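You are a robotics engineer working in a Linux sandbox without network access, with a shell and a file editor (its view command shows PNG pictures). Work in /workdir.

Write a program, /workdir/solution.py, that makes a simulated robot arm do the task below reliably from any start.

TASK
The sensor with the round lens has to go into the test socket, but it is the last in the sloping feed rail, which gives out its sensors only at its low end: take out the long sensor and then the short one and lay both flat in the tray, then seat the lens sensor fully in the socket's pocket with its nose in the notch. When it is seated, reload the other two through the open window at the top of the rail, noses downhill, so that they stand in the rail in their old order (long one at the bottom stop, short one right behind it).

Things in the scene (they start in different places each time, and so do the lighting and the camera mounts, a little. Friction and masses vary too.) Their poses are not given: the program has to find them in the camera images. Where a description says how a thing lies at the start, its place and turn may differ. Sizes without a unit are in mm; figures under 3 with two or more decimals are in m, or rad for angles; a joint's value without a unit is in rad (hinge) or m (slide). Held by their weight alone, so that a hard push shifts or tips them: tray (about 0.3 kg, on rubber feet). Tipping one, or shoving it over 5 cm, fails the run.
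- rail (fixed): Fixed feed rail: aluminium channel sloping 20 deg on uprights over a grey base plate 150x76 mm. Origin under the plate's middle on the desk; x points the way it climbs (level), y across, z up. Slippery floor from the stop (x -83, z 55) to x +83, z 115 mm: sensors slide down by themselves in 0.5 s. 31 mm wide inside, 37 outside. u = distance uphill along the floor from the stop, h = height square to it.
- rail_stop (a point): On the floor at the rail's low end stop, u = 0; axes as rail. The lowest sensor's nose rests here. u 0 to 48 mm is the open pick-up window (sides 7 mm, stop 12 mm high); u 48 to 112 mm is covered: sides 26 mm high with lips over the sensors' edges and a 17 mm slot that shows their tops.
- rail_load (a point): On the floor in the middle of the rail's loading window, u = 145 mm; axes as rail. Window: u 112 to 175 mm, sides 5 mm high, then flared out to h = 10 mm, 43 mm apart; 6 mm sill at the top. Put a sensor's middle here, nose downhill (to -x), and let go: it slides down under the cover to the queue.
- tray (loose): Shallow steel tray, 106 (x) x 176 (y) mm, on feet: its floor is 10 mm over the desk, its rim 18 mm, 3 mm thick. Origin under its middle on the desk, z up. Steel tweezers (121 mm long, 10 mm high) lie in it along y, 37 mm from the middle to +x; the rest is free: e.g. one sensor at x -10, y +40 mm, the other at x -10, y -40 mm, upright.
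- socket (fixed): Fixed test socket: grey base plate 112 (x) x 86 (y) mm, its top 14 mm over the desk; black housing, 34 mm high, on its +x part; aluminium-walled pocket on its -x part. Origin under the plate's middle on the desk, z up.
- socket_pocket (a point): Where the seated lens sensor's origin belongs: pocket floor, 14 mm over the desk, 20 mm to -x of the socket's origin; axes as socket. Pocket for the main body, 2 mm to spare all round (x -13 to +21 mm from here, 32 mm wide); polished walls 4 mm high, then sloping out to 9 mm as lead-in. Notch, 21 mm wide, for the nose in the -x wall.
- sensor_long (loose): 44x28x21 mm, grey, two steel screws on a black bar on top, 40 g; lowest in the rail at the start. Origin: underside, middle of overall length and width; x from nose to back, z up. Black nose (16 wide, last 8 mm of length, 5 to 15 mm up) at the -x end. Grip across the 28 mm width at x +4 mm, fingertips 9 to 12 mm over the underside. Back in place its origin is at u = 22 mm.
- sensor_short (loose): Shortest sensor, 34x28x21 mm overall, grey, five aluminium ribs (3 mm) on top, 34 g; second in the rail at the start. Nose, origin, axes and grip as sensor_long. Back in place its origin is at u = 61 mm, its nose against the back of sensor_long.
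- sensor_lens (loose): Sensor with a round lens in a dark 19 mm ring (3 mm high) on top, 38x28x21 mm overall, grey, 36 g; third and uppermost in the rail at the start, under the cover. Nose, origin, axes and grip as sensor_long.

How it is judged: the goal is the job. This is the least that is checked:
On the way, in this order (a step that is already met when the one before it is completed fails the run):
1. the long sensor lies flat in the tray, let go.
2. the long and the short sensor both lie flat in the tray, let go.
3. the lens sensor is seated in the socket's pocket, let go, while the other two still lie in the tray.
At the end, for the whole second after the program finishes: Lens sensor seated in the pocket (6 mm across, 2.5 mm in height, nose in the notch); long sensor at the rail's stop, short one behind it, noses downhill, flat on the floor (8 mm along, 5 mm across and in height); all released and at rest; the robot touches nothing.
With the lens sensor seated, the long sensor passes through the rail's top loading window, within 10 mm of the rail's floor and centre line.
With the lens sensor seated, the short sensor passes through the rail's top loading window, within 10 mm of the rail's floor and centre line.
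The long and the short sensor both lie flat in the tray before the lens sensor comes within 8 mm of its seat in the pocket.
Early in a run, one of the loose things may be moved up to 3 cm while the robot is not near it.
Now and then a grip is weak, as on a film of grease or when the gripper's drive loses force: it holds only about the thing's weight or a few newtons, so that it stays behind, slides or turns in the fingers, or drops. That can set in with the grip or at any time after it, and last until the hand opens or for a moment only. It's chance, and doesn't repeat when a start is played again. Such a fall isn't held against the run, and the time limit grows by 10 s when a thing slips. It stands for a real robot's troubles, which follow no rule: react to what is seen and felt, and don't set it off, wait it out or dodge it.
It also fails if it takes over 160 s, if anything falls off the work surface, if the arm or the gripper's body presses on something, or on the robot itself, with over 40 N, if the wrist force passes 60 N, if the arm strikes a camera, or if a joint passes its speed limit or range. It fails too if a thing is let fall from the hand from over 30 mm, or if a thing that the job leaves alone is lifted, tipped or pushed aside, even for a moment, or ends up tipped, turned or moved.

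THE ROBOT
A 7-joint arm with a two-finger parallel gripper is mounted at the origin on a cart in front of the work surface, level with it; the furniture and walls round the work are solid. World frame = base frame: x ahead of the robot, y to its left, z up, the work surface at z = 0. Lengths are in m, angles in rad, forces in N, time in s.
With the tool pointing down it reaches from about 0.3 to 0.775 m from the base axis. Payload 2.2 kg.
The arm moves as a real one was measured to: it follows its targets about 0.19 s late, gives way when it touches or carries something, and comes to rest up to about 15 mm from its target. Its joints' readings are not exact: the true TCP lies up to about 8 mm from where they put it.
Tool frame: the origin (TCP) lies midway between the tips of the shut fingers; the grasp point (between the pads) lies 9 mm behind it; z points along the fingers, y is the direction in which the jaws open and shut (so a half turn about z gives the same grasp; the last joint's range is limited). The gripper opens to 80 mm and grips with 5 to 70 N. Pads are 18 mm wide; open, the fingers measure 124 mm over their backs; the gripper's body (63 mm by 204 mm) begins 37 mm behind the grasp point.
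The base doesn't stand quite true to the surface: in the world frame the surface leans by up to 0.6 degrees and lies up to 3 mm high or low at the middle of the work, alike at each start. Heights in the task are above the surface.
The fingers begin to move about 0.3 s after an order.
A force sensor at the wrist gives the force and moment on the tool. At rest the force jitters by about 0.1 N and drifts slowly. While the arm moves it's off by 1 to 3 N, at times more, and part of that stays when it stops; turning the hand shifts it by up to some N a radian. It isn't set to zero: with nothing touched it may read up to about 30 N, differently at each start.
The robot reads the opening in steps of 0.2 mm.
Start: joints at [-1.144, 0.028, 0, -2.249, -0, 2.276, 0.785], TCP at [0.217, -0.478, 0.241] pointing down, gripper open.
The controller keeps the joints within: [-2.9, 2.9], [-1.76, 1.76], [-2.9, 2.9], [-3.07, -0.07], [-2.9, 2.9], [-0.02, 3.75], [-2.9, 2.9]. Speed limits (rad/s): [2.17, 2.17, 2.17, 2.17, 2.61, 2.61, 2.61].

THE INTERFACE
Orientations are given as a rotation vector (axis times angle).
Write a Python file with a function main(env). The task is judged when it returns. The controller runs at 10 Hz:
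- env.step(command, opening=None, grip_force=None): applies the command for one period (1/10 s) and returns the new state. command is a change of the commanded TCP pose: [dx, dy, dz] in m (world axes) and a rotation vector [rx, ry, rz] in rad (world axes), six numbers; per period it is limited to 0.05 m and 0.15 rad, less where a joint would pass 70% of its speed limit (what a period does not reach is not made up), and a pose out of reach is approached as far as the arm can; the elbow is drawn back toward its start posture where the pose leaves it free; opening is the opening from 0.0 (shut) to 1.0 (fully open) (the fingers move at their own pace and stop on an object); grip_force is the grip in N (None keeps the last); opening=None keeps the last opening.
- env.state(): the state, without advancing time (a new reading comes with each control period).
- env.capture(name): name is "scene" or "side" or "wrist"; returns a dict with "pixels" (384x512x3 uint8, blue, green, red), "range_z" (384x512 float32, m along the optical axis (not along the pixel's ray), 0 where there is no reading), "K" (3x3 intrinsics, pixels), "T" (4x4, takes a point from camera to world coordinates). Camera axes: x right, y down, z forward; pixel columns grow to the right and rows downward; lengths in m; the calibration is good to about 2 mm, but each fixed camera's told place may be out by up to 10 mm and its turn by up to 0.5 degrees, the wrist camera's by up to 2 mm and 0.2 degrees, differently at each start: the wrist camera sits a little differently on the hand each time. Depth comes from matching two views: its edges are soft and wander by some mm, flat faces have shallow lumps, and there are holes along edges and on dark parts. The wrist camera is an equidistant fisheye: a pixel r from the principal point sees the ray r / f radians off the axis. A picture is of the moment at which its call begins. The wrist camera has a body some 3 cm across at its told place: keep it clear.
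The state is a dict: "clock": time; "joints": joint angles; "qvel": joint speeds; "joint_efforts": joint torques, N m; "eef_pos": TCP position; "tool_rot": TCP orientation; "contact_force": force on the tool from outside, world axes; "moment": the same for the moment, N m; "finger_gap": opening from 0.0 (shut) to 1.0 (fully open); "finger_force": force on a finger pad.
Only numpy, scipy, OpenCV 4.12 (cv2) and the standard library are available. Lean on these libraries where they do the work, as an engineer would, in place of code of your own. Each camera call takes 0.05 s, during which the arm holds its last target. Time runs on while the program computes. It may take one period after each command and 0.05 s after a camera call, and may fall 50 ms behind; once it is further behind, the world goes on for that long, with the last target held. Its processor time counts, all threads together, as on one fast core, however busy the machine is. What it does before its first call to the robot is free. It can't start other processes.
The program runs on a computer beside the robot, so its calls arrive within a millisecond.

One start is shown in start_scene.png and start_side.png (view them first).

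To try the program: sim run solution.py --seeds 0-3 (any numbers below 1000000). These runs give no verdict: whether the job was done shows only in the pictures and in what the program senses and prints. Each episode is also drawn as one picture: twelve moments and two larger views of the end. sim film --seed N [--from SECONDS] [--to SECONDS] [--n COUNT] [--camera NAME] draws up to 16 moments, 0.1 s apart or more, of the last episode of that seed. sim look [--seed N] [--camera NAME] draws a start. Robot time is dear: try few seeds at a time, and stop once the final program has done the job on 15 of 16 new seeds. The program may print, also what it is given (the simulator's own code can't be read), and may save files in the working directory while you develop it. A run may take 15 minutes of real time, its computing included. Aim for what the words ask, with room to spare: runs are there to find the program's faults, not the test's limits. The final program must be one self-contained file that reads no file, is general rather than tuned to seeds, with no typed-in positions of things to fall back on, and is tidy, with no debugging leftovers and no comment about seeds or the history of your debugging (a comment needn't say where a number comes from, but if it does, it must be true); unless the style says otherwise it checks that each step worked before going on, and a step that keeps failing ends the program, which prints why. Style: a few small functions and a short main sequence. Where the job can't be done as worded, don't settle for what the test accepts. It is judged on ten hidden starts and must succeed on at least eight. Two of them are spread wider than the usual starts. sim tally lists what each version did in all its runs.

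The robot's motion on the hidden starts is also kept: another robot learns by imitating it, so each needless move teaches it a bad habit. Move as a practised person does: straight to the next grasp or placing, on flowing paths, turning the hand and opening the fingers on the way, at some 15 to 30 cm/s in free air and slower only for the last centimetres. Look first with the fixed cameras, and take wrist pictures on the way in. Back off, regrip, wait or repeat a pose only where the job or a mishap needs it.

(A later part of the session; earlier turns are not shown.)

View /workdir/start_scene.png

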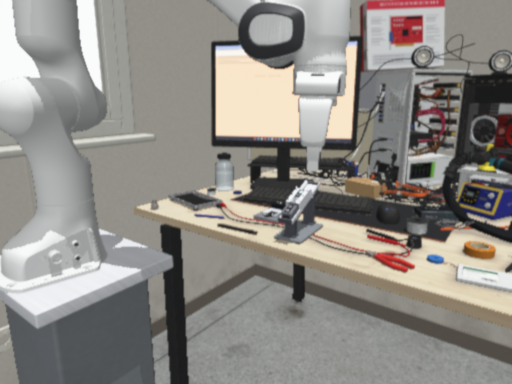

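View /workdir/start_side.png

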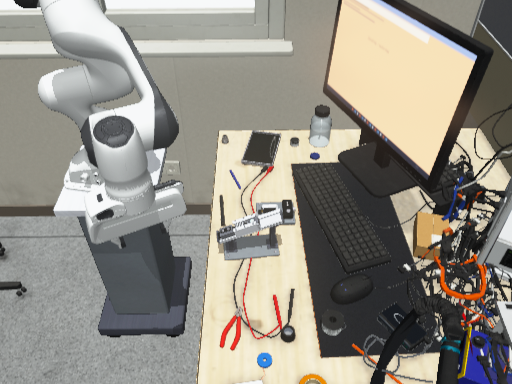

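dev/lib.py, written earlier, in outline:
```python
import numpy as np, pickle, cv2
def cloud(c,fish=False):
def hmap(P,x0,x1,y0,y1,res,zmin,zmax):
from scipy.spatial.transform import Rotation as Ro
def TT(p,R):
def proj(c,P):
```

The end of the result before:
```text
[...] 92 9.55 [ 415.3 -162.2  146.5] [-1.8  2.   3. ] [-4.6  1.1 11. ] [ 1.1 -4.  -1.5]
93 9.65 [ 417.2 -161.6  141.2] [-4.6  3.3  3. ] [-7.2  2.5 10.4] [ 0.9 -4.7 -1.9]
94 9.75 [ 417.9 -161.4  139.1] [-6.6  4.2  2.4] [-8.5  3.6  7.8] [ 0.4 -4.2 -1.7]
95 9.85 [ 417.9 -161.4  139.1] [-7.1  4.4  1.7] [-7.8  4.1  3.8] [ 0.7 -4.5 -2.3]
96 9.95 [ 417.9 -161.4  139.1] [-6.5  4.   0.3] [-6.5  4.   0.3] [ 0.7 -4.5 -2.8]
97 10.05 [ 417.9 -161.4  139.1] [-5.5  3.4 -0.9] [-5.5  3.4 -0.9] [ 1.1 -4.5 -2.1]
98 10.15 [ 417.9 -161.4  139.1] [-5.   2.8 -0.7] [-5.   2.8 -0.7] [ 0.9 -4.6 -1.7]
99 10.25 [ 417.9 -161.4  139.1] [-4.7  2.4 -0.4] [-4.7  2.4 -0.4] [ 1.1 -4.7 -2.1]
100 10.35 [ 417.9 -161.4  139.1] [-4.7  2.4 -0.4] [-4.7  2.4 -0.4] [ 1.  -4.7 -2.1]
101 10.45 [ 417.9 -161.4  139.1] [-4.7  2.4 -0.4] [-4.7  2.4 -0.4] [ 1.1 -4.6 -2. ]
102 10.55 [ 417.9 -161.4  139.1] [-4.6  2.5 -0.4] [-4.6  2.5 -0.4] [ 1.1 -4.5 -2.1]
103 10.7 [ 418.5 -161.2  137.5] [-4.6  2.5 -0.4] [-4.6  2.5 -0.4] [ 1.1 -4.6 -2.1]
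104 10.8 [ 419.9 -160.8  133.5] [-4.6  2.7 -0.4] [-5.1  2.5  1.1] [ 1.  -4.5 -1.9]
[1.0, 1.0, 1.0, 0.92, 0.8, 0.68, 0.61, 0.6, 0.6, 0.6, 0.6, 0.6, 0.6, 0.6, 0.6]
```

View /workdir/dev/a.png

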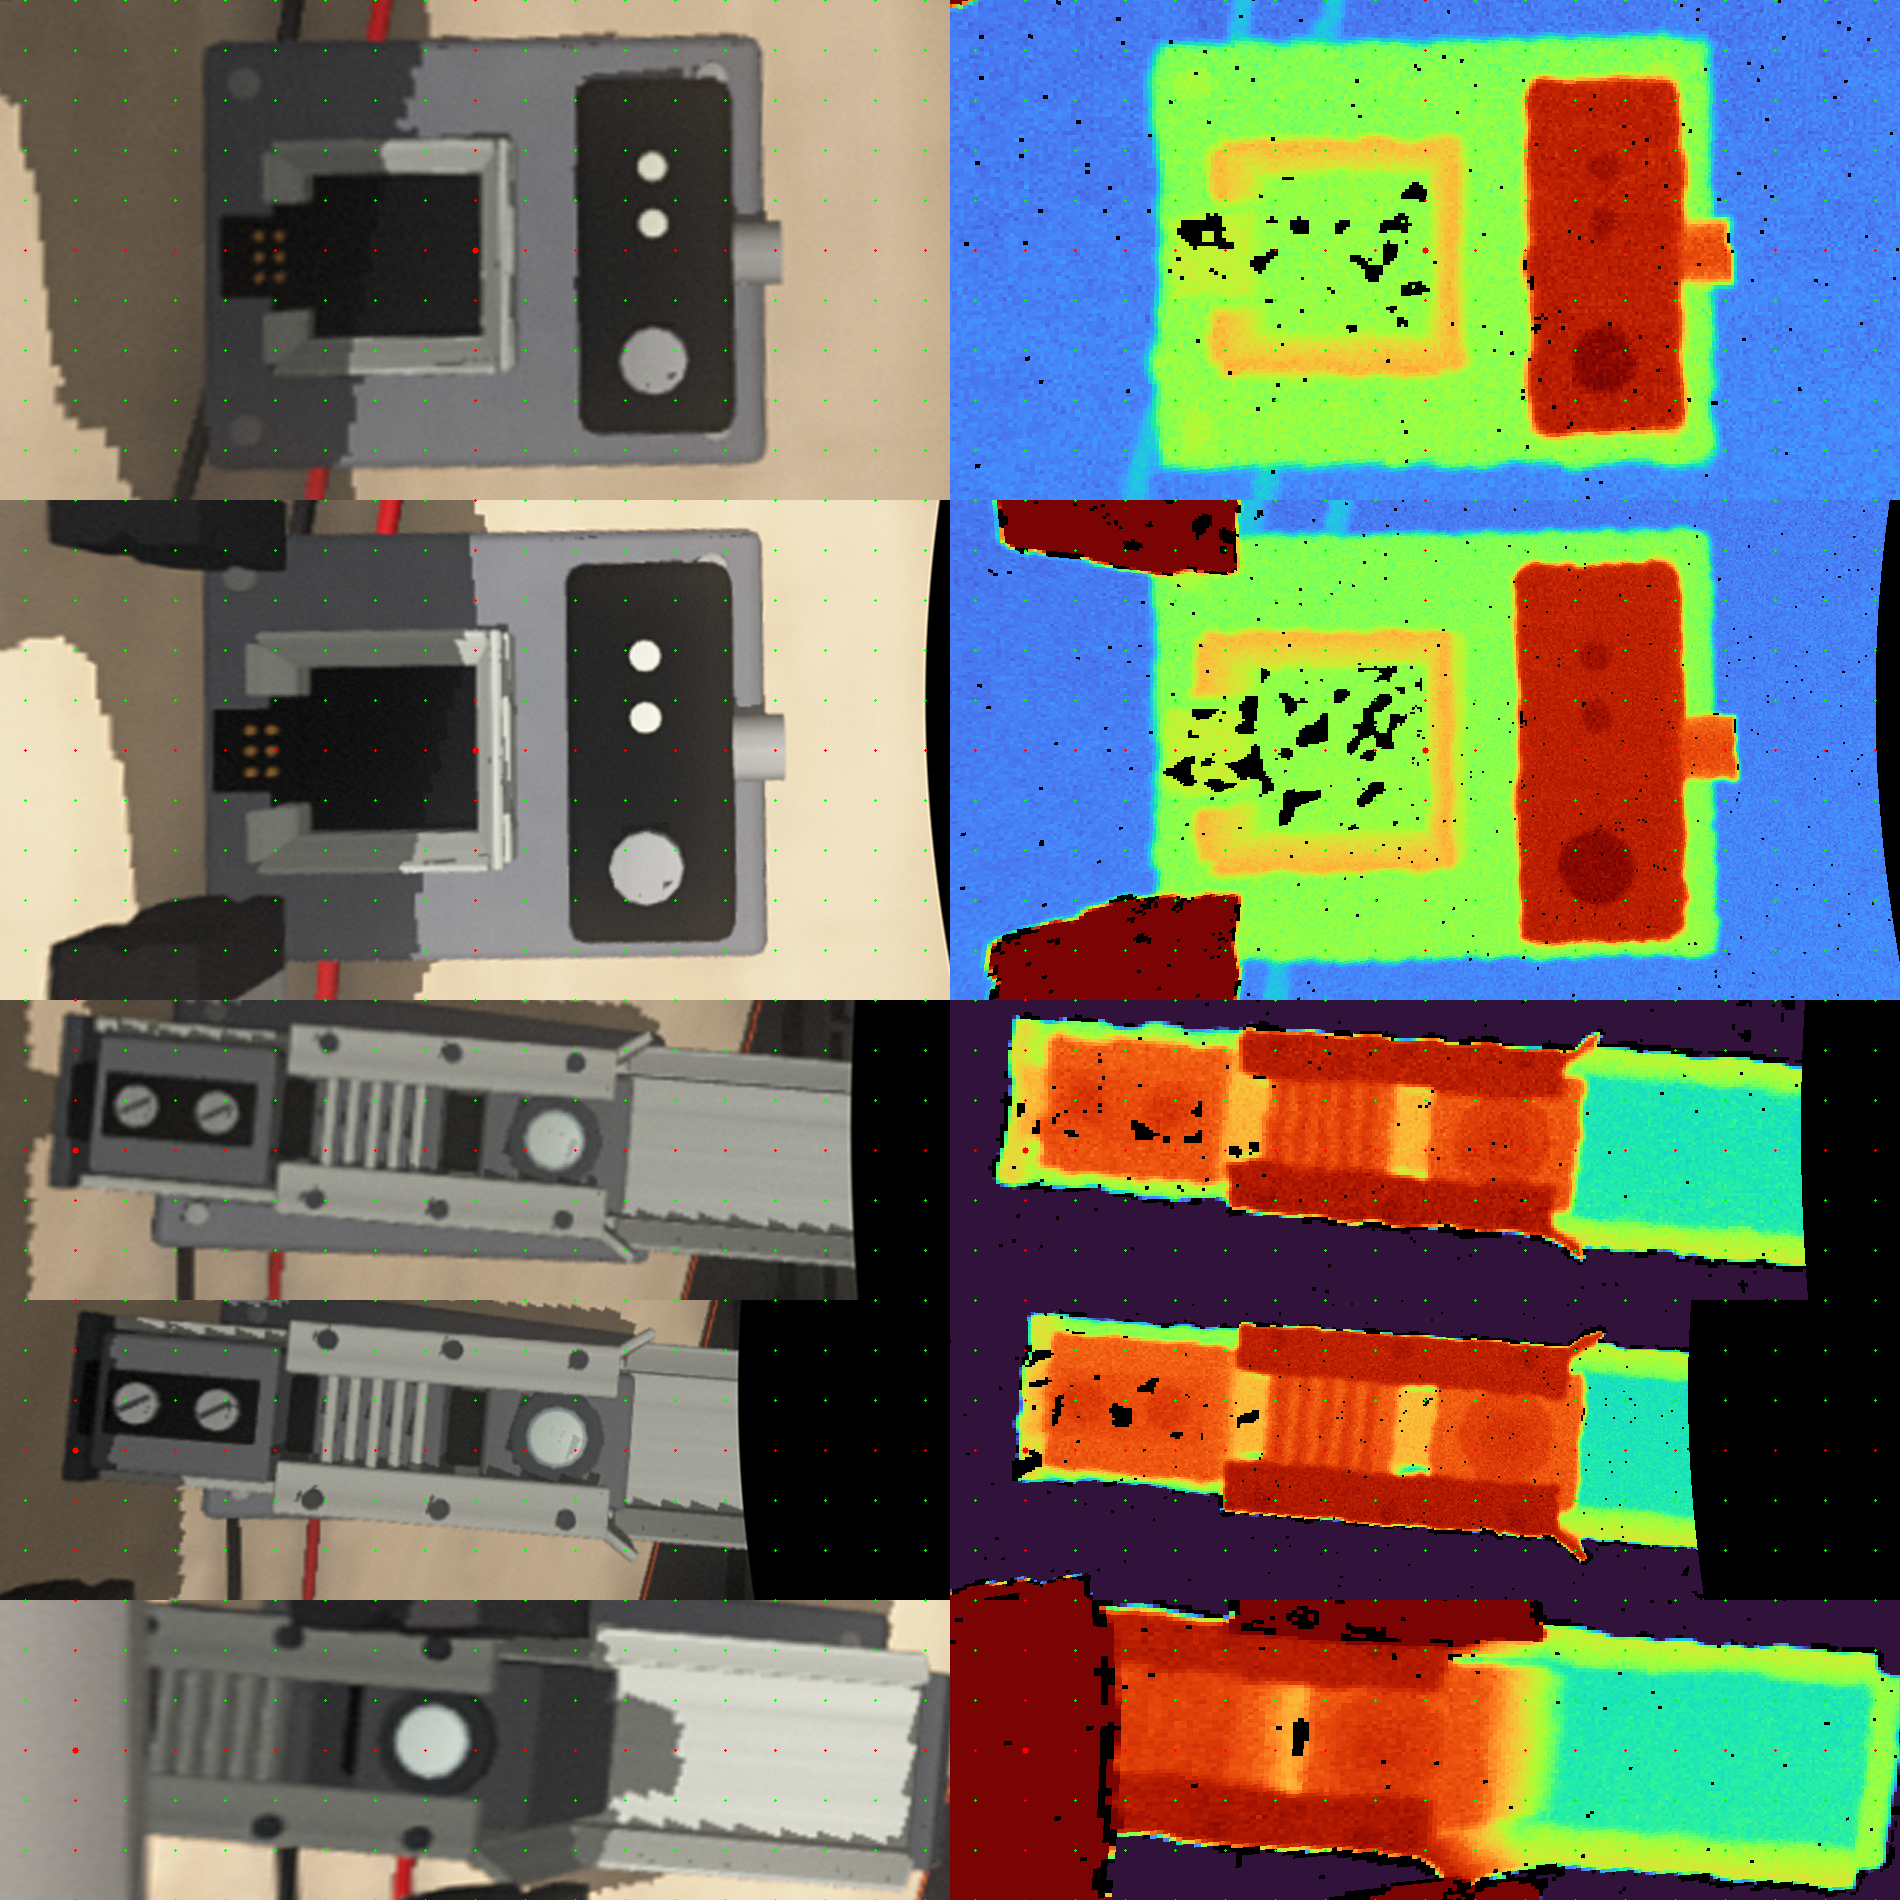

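```bash
cd /workdir; cat >> dev/lib.py <<'E'
DH=[(0,.333,0),(0,0,-1),(0,.316,1),(.0825,0,1),(-.0825,.384,-1),(0,0,1),(.088,0,1)]
def frames(q):
    T=np.eye(4);out=[]
    for (a,d,al),t in zip(DH,q):
        T=T@TT([a,0,0],Ro.from_euler('x',al*np.pi/2))@TT([0,0,d],Ro.from_euler('z',t));out.append(T)
    return out
def jac(q,p): return np.array([np.r_[np.cross(T[:3,2],p-T[:3,3]),T[:3,2]] for T in frames(q)]).T
E
cat > dev/id.py <<'E'
from lib import *
log,pics=pickle.load(open('dev/fly.pkl','rb'))
st=log[0][2];print(np.linalg.inv(frames(st['joints'])[-1])@TT(st['eef_pos'],Ro.from_rotvec(st['tool_rot'])))
q=np.array([l[2]['joints'] for l in log]);qd=np.array([l[2]['qvel'] for l in log]);t=np.array([l[2]['clock'] for l in log])
qdd=np.gradient(qd,t,axis=0)
W=np.array([1,1,1,.2,.2,.2])*1000
E=np.array([np.r_[cp-s['eef_pos'],(Ro.from_rotvec(cr)*Ro.from_rotvec(s['tool_rot']).inv()).as_rotvec()] for cp,cr,s in log])*W
J=np.array([jac(s['joints'],s['eef_pos']) for _,_,s in log])*W[:,None]
for w in (0.0005,0.001,0.002,0.004,0.008,0.016):
    z=np.zeros(7);Z=[z]
    for k in range(1,len(q)):
        dq=q[k]-q[k-1]; z=np.sign(dq)+(z-np.sign(dq))*np.exp(-abs(dq)/w);Z.append(z)
    Z=np.array(Z)
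    A=np.concatenate([J*f[:,None,:] for f in (qd,Z,qdd,np.ones_like(Z))],2).reshape(-1,28)
    c=np.linalg.lstsq(A,E.ravel(),rcond=1e-4)[0]
    print(w,(E-(A@c).reshape(-1,6)).std(0));print(c.reshape(4,7))
print(q[20:64:2]);print(qd[20:64:4])
# fingers
ims=[]
for i in range(12):
    d=pickle.load(open(f'dev/s{i}.pkl','rb'));st=d['state'];T=TT(st['eef_pos'],Ro.from_rotvec(st['tool_rot']))
    print((np.linalg.inv(T)@d['wrist']['T'])[:3,3]*1000)
    P,ok=cloud(d['wrist'],True);Q=(P[ok]-T[:3,3])@T[:3,:3]*1000;Q=Q[(Q[:,2]<10)&(Q[:,2]>-40)&(abs(Q[:,0])<24)&(abs(Q[:,1])<70)]
    im=np.zeros((200,800,3),np.uint8);im[::40]=60;im[:,::40]=60
    im[((Q[:,2]+40)*4).astype(int),((Q[:,1]+70)*4).astype(int)]=255;im[((Q[:,2]+40)*4).astype(int),((Q[:,0]+170)*4).astype(int)]=255;ims.append(im)
cv2.imwrite('dev/a.png',np.hstack([np.vstack(ims[:6]),np.vstack(ims[6:])]))
E
python3 dev/id.py
```

View /workdir/dev/a.png

```text
[[ 0.7071  0.7071 -0.     -0.    ]
 [-0.7071  0.7071 -0.     -0.    ]
 [ 0.      0.      1.      0.2192]
 [ 0.      0.      0.      1.    ]]
0.0005 [3.2168 2.1133 2.952  1.2018 1.5253 0.9474]
[[ 0.1578  0.2029  0.1684  0.228   0.1834  0.2383  0.1897]
 [ 0.0008  0.0074  0.0013  0.0036  0.0084  0.0103  0.0131]
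 [ 0.0186  0.0202  0.0143  0.0191  0.0096  0.0189  0.0119]
 [-0.0001 -0.0018  0.0021  0.0027 -0.0029 -0.0002  0.0047]]
0.001 [3.2296 2.1099 3.0051 1.1983 1.5466 0.9558]
[[ 0.1584  0.2028  0.1696  0.2274  0.1842  0.2389  0.1902]
 [ 0.0008  0.0074  0.0012  0.0037  0.0082  0.0099  0.0129]
 [ 0.0186  0.0205  0.0145  0.0194  0.0097  0.0196  0.0119]
 [-0.0005 -0.0019  0.0024  0.0026 -0.003  -0.0002  0.0047]]
0.002 [3.2126 2.0947 3.063  1.1967 1.5651 0.9592]
[[ 0.1588  0.2022  0.1711  0.2257  0.1847  0.2382  0.1905]
 [ 0.0007  0.0076  0.001   0.0041  0.008   0.0097  0.0128]
 [ 0.0185  0.0209  0.0147  0.0199  0.0098  0.0206  0.012 ]
 [-0.0007 -0.002   0.0025  0.0023 -0.0031 -0.0001  0.0047]]
0.004 [3.2037 2.0772 3.1166 1.1949 1.5792 0.9606]
[[ 0.1593  0.2014  0.1732  0.224   0.1853  0.2384  0.1909]
 [ 0.0007  0.0078  0.0008  0.0046  0.0078  0.0091  0.0127]
 [ 0.0184  0.0215  0.0148  0.0207  0.01    0.0218  0.0122]
 [-0.0009 -0.0021  0.0026  0.002  -0.0031  0.0001  0.0047]]
0.008 [3.2309 2.0448 3.1509 1.1918 1.5922 0.9635]
[[ 0.1602  0.1998  0.1747  0.2228  0.186   0.2407  0.1914]
 [ 0.0004  0.0083  0.0006  0.0051  0.0076  0.0085  0.0125]
 [ 0.0183  0.0223  0.0145  0.0217  0.0102  0.023   0.0124]
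 [-0.0009 -0.0023  0.0026  0.0019 -0.0032  0.0004  0.0047]]
0.016 [3.3559 2.0181 3.1648 1.1923 1.5876 0.9645]
[[ 0.1616  0.2004  0.1733  0.2244  0.1865  0.243   0.1921]
 [-0.0013  0.008   0.0005  0.0049  0.0076  0.0084  0.0122]
 [ 0.0181  0.0233  0.0138  0.0224  0.0101  0.0239  0.0125]
 [-0.0006 -0.0021  0.0038  0.0028 -0.0037  0.0004  0.0053]]
[[-0.8328  0.395   0.1858 -2.0954 -0.1068  2.4689  0.3101]
 [-0.821   0.395   0.1738 -2.0948 -0.1068  2.4689  0.3076]
 [-0.8066  0.395   0.1599 -2.0943 -0.1068  2.4689  0.3061]
 [-0.7969  0.3988  0.1497 -2.0943 -0.1068  2.4741  0.3052]
 [-0.7839  0.4273  0.1355 -2.0943 -0.1068  2.5042  0.3052]
 [-0.7713  0.4707  0.1209 -2.0943 -0.1068  2.5455  0.3051]
 [-0.7618  0.4958  0.1104 -2.0914 -0.1062  2.5658  0.3039]
 [-0.7545  0.4977  0.1033 -2.0874 -0.1008  2.5665  0.3001]
 [-0.7477  0.4977  0.0969 -2.0857 -0.0949  2.5665  0.2962]
 [-0.7415  0.4977  0.0908 -2.0856 -0.0895  2.5665  0.2925]
 [-0.7351  0.4977  0.0847 -2.0856 -0.0843  2.5665  0.289 ]
 [-0.7296  0.5027  0.079  -2.0856 -0.0809  2.5722  0.2868]
 [-0.7235  0.5218  0.0725 -2.0855 -0.0785  2.5911  0.2852]
 [-0.7183  0.5419  0.0669 -2.083  -0.0761  2.6074  0.2834]
 [-0.7143  0.5483  0.0628 -2.0794 -0.0726  2.6103  0.2808]
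 [-0.7106  0.5483  0.0595 -2.0777 -0.0688  2.6103  0.2783]
 [-0.7073  0.5483  0.0563 -2.0775 -0.0655  2.6103  0.276 ]
 [-0.7036  0.5483  0.0529 -2.0774 -0.0619  2.6103  0.2735]
 [-0.7028  0.5472  0.0508 -2.0756 -0.0587  2.6103  0.2696]
 [-0.7028  0.5176  0.0453 -2.0771 -0.0525  2.6001  0.259 ]
 [-0.7028  0.4361  0.0376 -2.0954 -0.0434  2.5418  0.2442]
 [-0.7051  0.3395  0.0317 -2.1225 -0.0356  2.4744  0.2298]]
[[ 0.0483  0.0012 -0.0598  0.0045 -0.0008 -0.0015 -0.0204]
 [ 0.0452 -0.0012 -0.0431  0.0023  0.0004  0.0005 -0.005 ]
 [ 0.0672  0.2089 -0.073  -0.0009 -0.0003  0.2013  0.0016]
 [ 0.039   0.0484 -0.0427  0.0244  0.0165  0.0276 -0.0142]
 [ 0.0348  0.0013 -0.0311 -0.0002  0.028   0.0008 -0.0186]
 [ 0.0225  0.0008 -0.0242  0.0007  0.0184  0.0004 -0.0128]
 [ 0.03    0.113  -0.033   0.002   0.0129  0.1044 -0.0061]
 [ 0.0184  0.0027 -0.0178  0.0106  0.0201  0.0004 -0.0132]
 [ 0.0126 -0.0006 -0.0125  0.0006  0.0181  0.0013 -0.0095]
 [-0.0011 -0.0398 -0.0169 -0.0008  0.021   0.0005 -0.0353]
 [-0.001  -0.4912 -0.0387 -0.1293  0.0475 -0.3474 -0.0773]]
[ 73.1853  -9.7856 -91.7574]
[ 73.186   -9.7858 -91.7595]
[ 73.183   -9.7895 -91.7617]
[ 73.185   -9.7839 -91.7591]
[ 73.1867  -9.7809 -91.7586]
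[ 73.1829  -9.7882 -91.7619]
[ 73.1868  -9.7833 -91.7613]
[ 73.1877  -9.7835 -91.7628]
[ 73.1822  -9.7901 -91.7625]
[ 73.1856  -9.7841 -91.7576]
[ 73.1832  -9.785  -91.7555]
[ 73.1852  -9.7879 -91.765 ]
```

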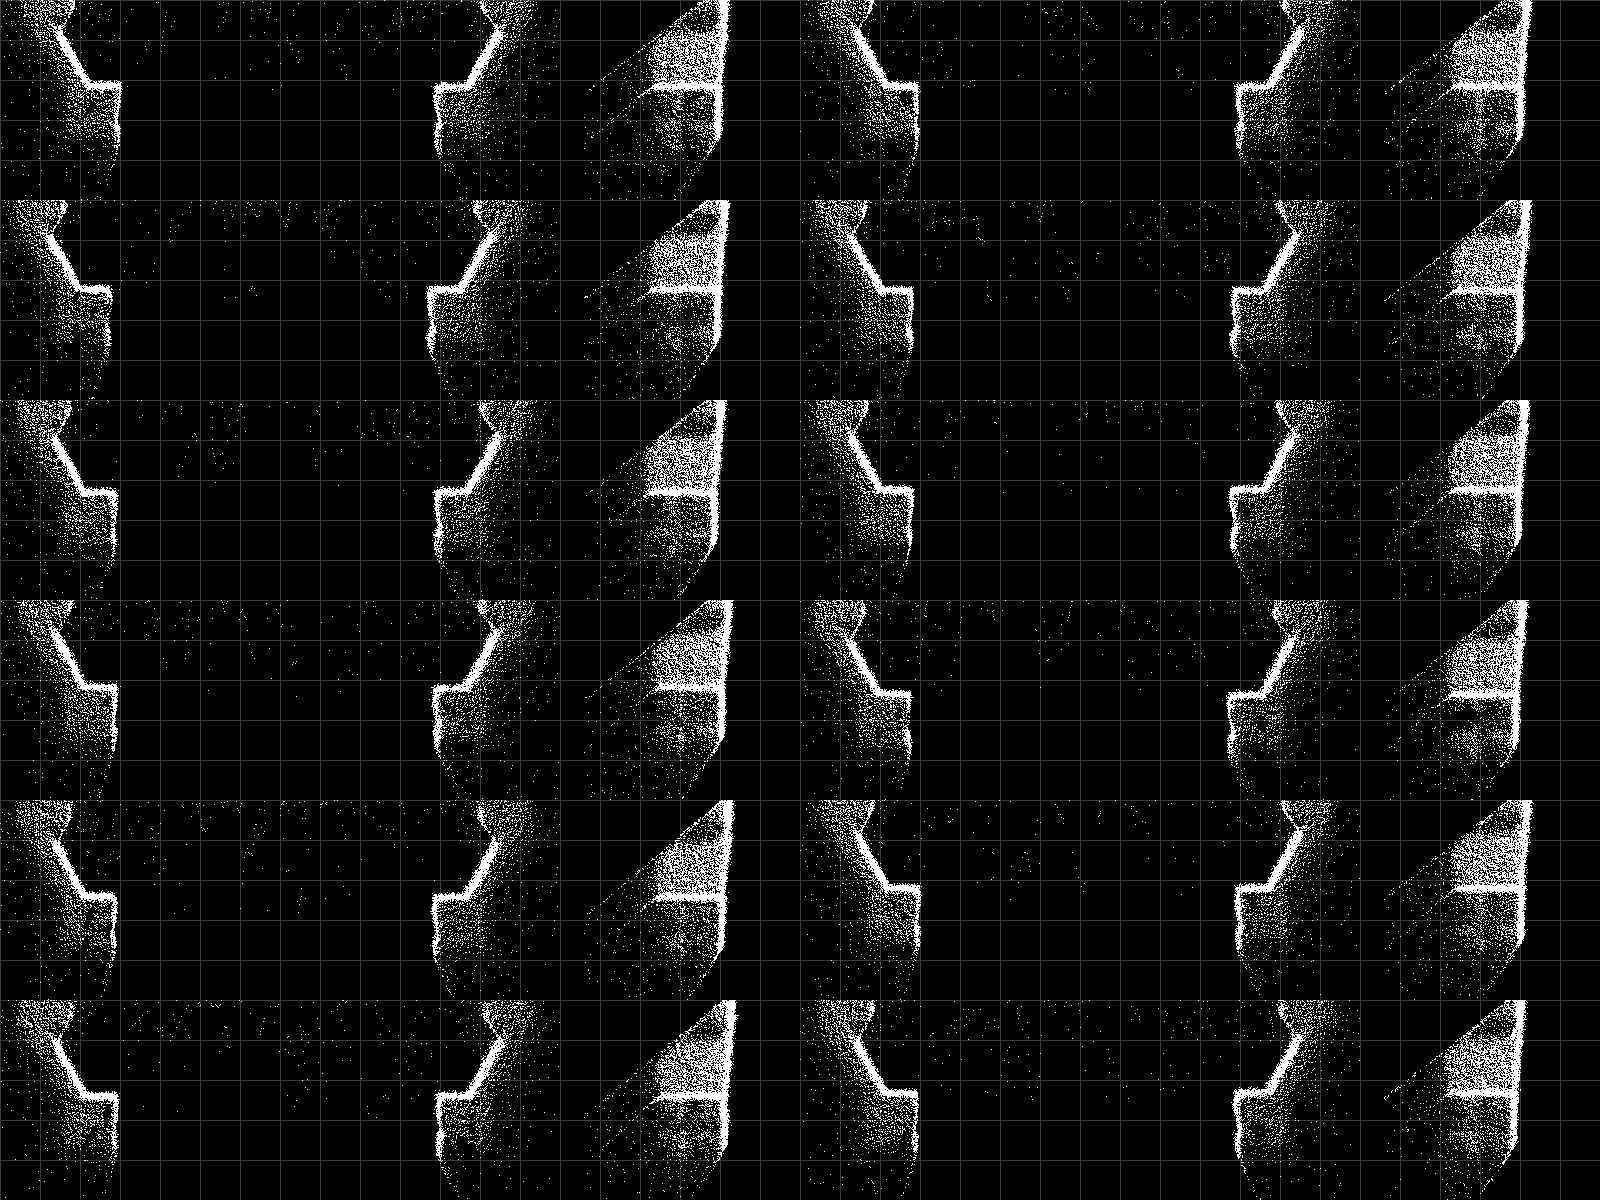

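```bash
cd /workdir; cat > dev/id2.py <<'E'
from lib import *
from scipy.optimize import least_squares
log,pics=pickle.load(open('dev/fly.pkl','rb'))
TOOL=TT([0,0,0.2192],Ro.from_euler('z',-np.pi/4))
q=np.array([l[2]['joints'] for l in log]);t=np.array([l[2]['clock'] for l in log]);qd=np.array([l[2]['qvel'] for l in log])
q0=np.array([-1.144,0.028,0,-2.249,0,2.276,0.785])
def ik(qc,cp,cr,k):
    for it in range(3):
        T=frames(qc)[-1]@TOOL;J=jac(qc,T[:3,3]);Ji=np.linalg.pinv(J)
        e=np.r_[cp-T[:3,3],(Ro.from_rotvec(cr)*Ro.from_matrix(T[:3,:3]).inv()).as_rotvec()]
        qc=qc+Ji@e+(it==0)*k*(np.eye(7)-Ji@J)@(q0-qc)
    return qc
def rec(k):
    qc=q0;out=[]
    for cp,cr,_ in log: qc=ik(qc,cp,cr,k);out.append(qc)
    return np.array(out)
if __name__=='__main__':
  R={k:rec(k) for k in (0.03,0.035,0.04,0.045,0.05,0.06)}
  for k in R: print(k,(R[k][:-2]-q[2:]).std(0))
  k=min(R,key=lambda k:(R[k][:-2]-q[2:])[:,2].std());Q=R[k]
  def simj(p,j):
    wn,tau,d,dl=p;x=q[0,j];v=0;dt=0.005;ts=np.arange(t[0]-0.1,t[-1]+0.01,dt)
    kt=np.c_[t-0.0999,t].ravel();kv=np.c_[np.r_[q0[j],Q[:-1,j]],Q[:,j]].ravel()
    u=np.interp(ts-dl,kt,kv);o=[]
    for uu in u:
        o.append(x);v+=dt*wn*wn*(uu-x-tau*v);f=dt*wn*wn*d
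        v=0 if abs(v)<f else v-np.sign(v)*f
        x+=v*dt
    return np.interp(t,ts,o)-q[:,j]
  for j in range(7):
    r=least_squares(simj,[12,0.12,0.006,0.02],args=(j,),x_scale=[5,.05,.003,.02],bounds=([2,0,0,-.1],[35,.3,.05,.2]),diff_step=1e-2);print(j,r.x,r.fun.std(),r.fun.mean())
  print((Q-q)[[24,38,53,87,102,117,135,158,173,188]])
E
python3 dev/id2.py
```

```text
0.03 [0.14   0.0261 0.1291 0.0173 0.1585 0.0214 0.1219]
0.035 [0.1422 0.026  0.1315 0.0173 0.1576 0.0213 0.1213]
0.04 [0.1444 0.0259 0.1338 0.0173 0.1566 0.0213 0.1206]
0.045 [0.1465 0.0257 0.1361 0.0173 0.1556 0.0213 0.1199]
0.05 [0.1485 0.0256 0.1383 0.0173 0.1545 0.0214 0.1192]
0.06 [0.1524 0.0253 0.1425 0.0174 0.1527 0.0215 0.1179]
0 [ 5.1012  0.0278  0.0028 -0.1   ] 0.14772682096476214 -0.3182807975227104
1 [9.7633 0.1398 0.0338 0.0415] 0.01346115990632872 0.0022299553698549523
2 [35.   0.3  0.   0.2] 0.13891298546528408 0.3045339962633131
3 [ 4.909   0.2496  0.019  -0.0472] 0.008669207657936238 -0.0004266761146373831
4 [35.      0.3     0.      0.1148] 0.15482281708867132 -0.1587245090203104
5 [18.2981  0.1788  0.002   0.0712] 0.019154978967303882 -0.004466393073693938
6 [35.      0.3     0.      0.0109] 0.12029289620409006 0.11534144331127352
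[[-0.0964  0.0231  0.0967  0.0135 -0.0617  0.0109  0.032 ]
 [-0.1476  0.0203  0.1443  0.0139 -0.1245  0.0009  0.0764]
 [-0.1759  0.026   0.1683  0.0178 -0.1755 -0.0003  0.1115]
 [-0.2694 -0.026   0.2848 -0.0073  0.0971 -0.0079 -0.0721]
 [-0.33    0.011   0.3361  0.0102  0.0251  0.0189 -0.0222]
 [-0.4197  0.0216  0.4171 -0.0034 -0.0704  0.0597  0.0471]
 [-0.4251  0.0211  0.4072  0.0069 -0.1674  0.0028  0.1289]
 [-0.4942 -0.0018  0.4943  0.0115 -0.0513 -0.0315  0.0471]
 [-0.5075  0.038   0.4787  0.0104 -0.247  -0.0005  0.1874]
 [-0.4303  0.0474  0.3714  0.0243 -0.4012 -0.0193  0.3   ]]
```

```bash
cd /workdir; sed -i 's/@(q0-qc)/@((q0-qc)*(np.arange(7)==2))/; s/(0.03,0.035,0.04,0.045,0.05,0.06)/(0.06,0.08,0.09,0.1,0.11,0.12,0.15)/' dev/id2.py; python3 dev/id2.py
```

```text
0.06 [0.0368 0.0167 0.038  0.0151 0.0162 0.0152 0.0158]
0.08 [0.031  0.0167 0.0319 0.0152 0.0121 0.0154 0.0141]
0.09 [0.0288 0.0166 0.0296 0.0152 0.0115 0.0155 0.0142]
0.1 [0.0269 0.0166 0.0277 0.0153 0.0116 0.0155 0.0146]
0.11 [0.0255 0.0166 0.0263 0.0153 0.0123 0.0156 0.0151]
0.12 [0.0244 0.0166 0.0252 0.0153 0.0132 0.0156 0.0158]
0.15 [0.0227 0.0165 0.0236 0.0154 0.0164 0.0158 0.0179]
0 [35.      0.3     0.0433 -0.0453] 0.020574563308381276 -0.0002614793221388404
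1 [8.9284 0.1654 0.0128 0.0743] 0.005179970301058376 -0.004162464882082294
2 [ 7.6348  0.0001  0.0362 -0.0702] 0.03033620495311643 -0.016724250780500396
3 [28.0401  0.133   0.0128  0.1202] 0.004012459102135226 -0.0005013758481833381
4 [35.      0.0833  0.0117  0.0996] 0.010049156949098411 0.016481835402077243
5 [35.      0.0886  0.0173  0.1145] 0.0048187231203070295 -0.0021728458342905196
6 [14.0125  0.1311  0.0176  0.0568] 0.00722236888066004 -0.00955410573990453
[[ 0.0674  0.0111 -0.0685  0.0112  0.0476  0.0179 -0.0419]
 [ 0.0516  0.0059 -0.0504  0.0098  0.053   0.0123 -0.0436]
 [ 0.0366  0.0109 -0.0351  0.0125  0.0427  0.0137 -0.0364]
 [ 0.0468 -0.019  -0.0414 -0.0179  0.0074  0.0229 -0.0093]
 [ 0.0325  0.0109 -0.0263  0.0104  0.0264  0.0184 -0.0231]
 [ 0.0477  0.0119 -0.0399  0.0127  0.0371  0.0159 -0.0285]
 [ 0.0763  0.0082 -0.0804  0.0211 -0.0002 -0.0286  0.0093]
 [ 0.0951 -0.0099 -0.0914  0.0113 -0.0102 -0.031   0.0174]
 [ 0.0704  0.0012 -0.0643  0.0041  0.0081  0.0152  0.0046]
 [ 0.0467  0.0084 -0.0395  0.0082  0.0112  0.0153  0.0024]]
```

```bash
cd /workdir; cat > dev/fit1.py <<'E'
from lib import *
import time
from scipy.optimize import least_squares
from scipy.ndimage import map_coordinates
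def pose(x=0,y=0,z=0,rx=0,ry=0,rz=0): return TT([x,y,z],Ro.from_rotvec([rx,ry,rz]))
def local(T,P): return (P-T[:3,3])@T[:3,:3]
class Shape:
    def __init__(s,*boxes):
        b=np.array(boxes,float).reshape(-1,3,2); s.lo=b.min((0,2))-20; s.lo[1]=0; s.hi=b.max((0,2))+20
        g=np.ogrid[tuple(slice(l,h+1) for l,h in zip(s.lo,s.hi))]; s.f=np.inf
        for bx in b:
            x,y,z=[abs(a-r.mean())-np.ptp(r)/2 for a,r in zip(g,bx)]
            s.f=np.minimum(s.f,np.sqrt(x.clip(0)**2+y.clip(0)**2+z.clip(0)**2)+np.maximum(np.maximum(x,y),z).clip(None,0))
    def d(s,P):
        Q=P*1000;Q[...,1]=abs(Q[...,1]);return map_coordinates(s.f,np.moveaxis(Q-s.lo,-1,0),order=1,mode='nearest')
def sensor(L,u=0): return [(u-L/2+8,u+L/2,-14,14,0,20),(u-L/2,u-L/2+12,-8,8,5,15)]
RB=[(-4,178,-18.5,18.5,-4,0),(-4,0,-18.5,18.5,-4,12),(0,48,15.5,18.5,-4,7),(48,112,15.5,18.5,-4,26),(48,112,8.5,18.5,23,26),(112,178,15.5,18.5,-4,5.5),(112,178,18,21,4,8),(112,178,20.5,23,7,10),(175,178,-18,18,-4,6)]
RAIL=Shape(*RB,*sensor(44,22),*sensor(34,61),*sensor(38,97))
SOCK=Shape((-70,70,-60,60,-20,0),(-56,56,-43,43,-20,14),(22,52,-33,33,0,34),(-39,7,17.5,22.5,0,22),(2.5,7.5,-22,22,0,22),(-39.5,-34.5,10.5,22,0,22))
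PAD=Shape((-9,9,40,48,-18,0))
def fit(P,sh,T,free=range(6),m=12):
    free=list(free)
    for sc in (3,1):
        Q=local(T,P);Q=Q[(abs(Q*1000-(sh.lo+sh.hi)/2*[1,0,1])<(sh.hi-sh.lo)/[2,1,2]-20+m).all(1)];Q=Q[::len(Q)//2500+1]
        def mv(p):
            v=np.zeros(6);v[free]=p;return pose(*v*[.001,.001,.001,.02,.02,.02])
        r=least_squares(lambda p:sh.d(local(mv(p),Q)),np.zeros(len(free)),loss='cauchy',f_scale=sc,max_nfev=25,ftol=1e-4)
        T=T@mv(r.x);m=min(m,5)
    return T,(abs(r.fun)<1.5).mean(),r.nfev
if __name__=='__main__':
  log,pics=pickle.load(open('dev/fly.pkl','rb'));ims=[]
  for i in (0,1,2,4,5,6,7):
    P,ok=cloud(pics[i],True);P=P[ok];t=time.time()
    sh,T=(SOCK,pose(.484,-.356,0,rz=-.087)) if i<4 else (RAIL,pose(.5,-.136,0,rz=.3)@pose(-.083,0,.055,ry=-np.radians(20)))
    T,q,n=fit(P,sh,T);print(i,T[:3,3]*1000,Ro.from_matrix(T[:3,:3]).as_euler('xyz',True),q,n,time.time()-t)
    if i in (2,5,7):
        Q=local(T,P)*1000;x0=-80 if i<4 else -10
        im=np.zeros((400,1900,3),np.uint8);im[::30]=45;im[:,::30]=45;im[::60]=80;im[:,::60]=80;im[300]=140
        def pl(m,a,off,col):
            q=Q[m&(Q[:,2]>-12)&(Q[:,2]<48)&(abs(Q[:,1])<30)&(Q[:,0]>x0)&(Q[:,0]<x0+190)];im[(300-q[:,2]*6).astype(int),((q[:,a]+off)*6).astype(int)]=col
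        pl(abs(Q[:,1])<3,0,-x0,(255,255,255));pl(abs(abs(Q[:,1])-12.5)<1,0,-x0,(0,160,255))
        for u,off,col in ((-15,220,(255,255,255)),(-37,280,(255,255,255)),(40,280,(0,160,255))) if i<4 else ((25,220,(255,255,255)),(150,280,(255,255,255)),(101,280,(0,160,255))): pl(abs(Q[:,0]-u)<3,1,off,col)
        ims.append(im)
  cv2.imwrite('dev/a.png',np.vstack(ims));o=[]
  for i in range(12):
    d=pickle.load(open(f'dev/s{i}.pkl','rb'));st=d['state'];T=TT(st['eef_pos'],Ro.from_rotvec(st['tool_rot']))
    P,ok=cloud(d['wrist'],True);T,q,n=fit(local(T,P[ok]),PAD,np.eye(4),(0,1,2),3);print(T[:3,3]*1000,q);o.append(T[:3,3]*1000)
  print(np.mean(o,0),np.std(o,0))
E
OMP_NUM_THREADS=1 python3 dev/fit1.py
```

View /workdir/dev/a.png

```text
0 [ 485.7943 -356.0756    2.4334] [-0.5723  0.0388 -3.9034] 0.7991578947368421 6 0.06390810012817383
1 [ 486.2845 -355.8779    2.3404] [-0.4549 -0.009  -4.6065] 0.8044534412955465 5 0.05348944664001465
2 [ 486.5225 -355.3918    2.3394] [-0.4882  0.0147 -3.3352] 0.803391199031086 8 0.053885459899902344
4 [ 411.9446 -152.9661   59.188 ] [ -0.7739 -21.2645  12.6088] 0.8908639933856966 12 0.08785486221313477
5 [ 412.5234 -153.3342   59.1161] [  0.2532 -21.3778  12.8775] 0.875724937862469 6 0.07130956649780273
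6 [ 412.3386 -152.7468   59.0467] [ -1.7874 -21.3628  11.1674] 0.8713327745180218 20 0.11050677299499512
7 [ 412.7066 -154.6609   60.7217] [ -0.5314 -20.8783  14.4266] 0.8913963328631875 13 0.06580972671508789
[ 0.574  -0.5455 -0.8941] 0.8427796944307541
[ 0.4646 -2.5151 -0.0099] 0.8285714285714286
[-0.3174 -1.012   0.7323] 0.8286290322580645
[ 1.4715 -1.1227 -0.6549] 0.8244234800838575
[ 1.4844 -1.2714  1.8137] 0.7987897125567323
[ 2.1009 -0.5735  1.6828] 0.8012948207171314
[ 1.0425 -0.4844 -0.8012] 0.8280773143438453
[ 0.9764 -1.7715  0.1928] 0.8167539267015707
[ 0.5931 -1.9512  0.1287] 0.8330871491875923
[ 0.0231 -2.4048  1.2969] 0.8181818181818182
[ 1.3634 -0.4624 -0.2716] 0.8314121037463977
[-0.4058 -0.8658  0.824 ] 0.8130699088145896
[ 0.7809 -1.2484  0.3366] [0.7375 0.7117 0.8971]
```

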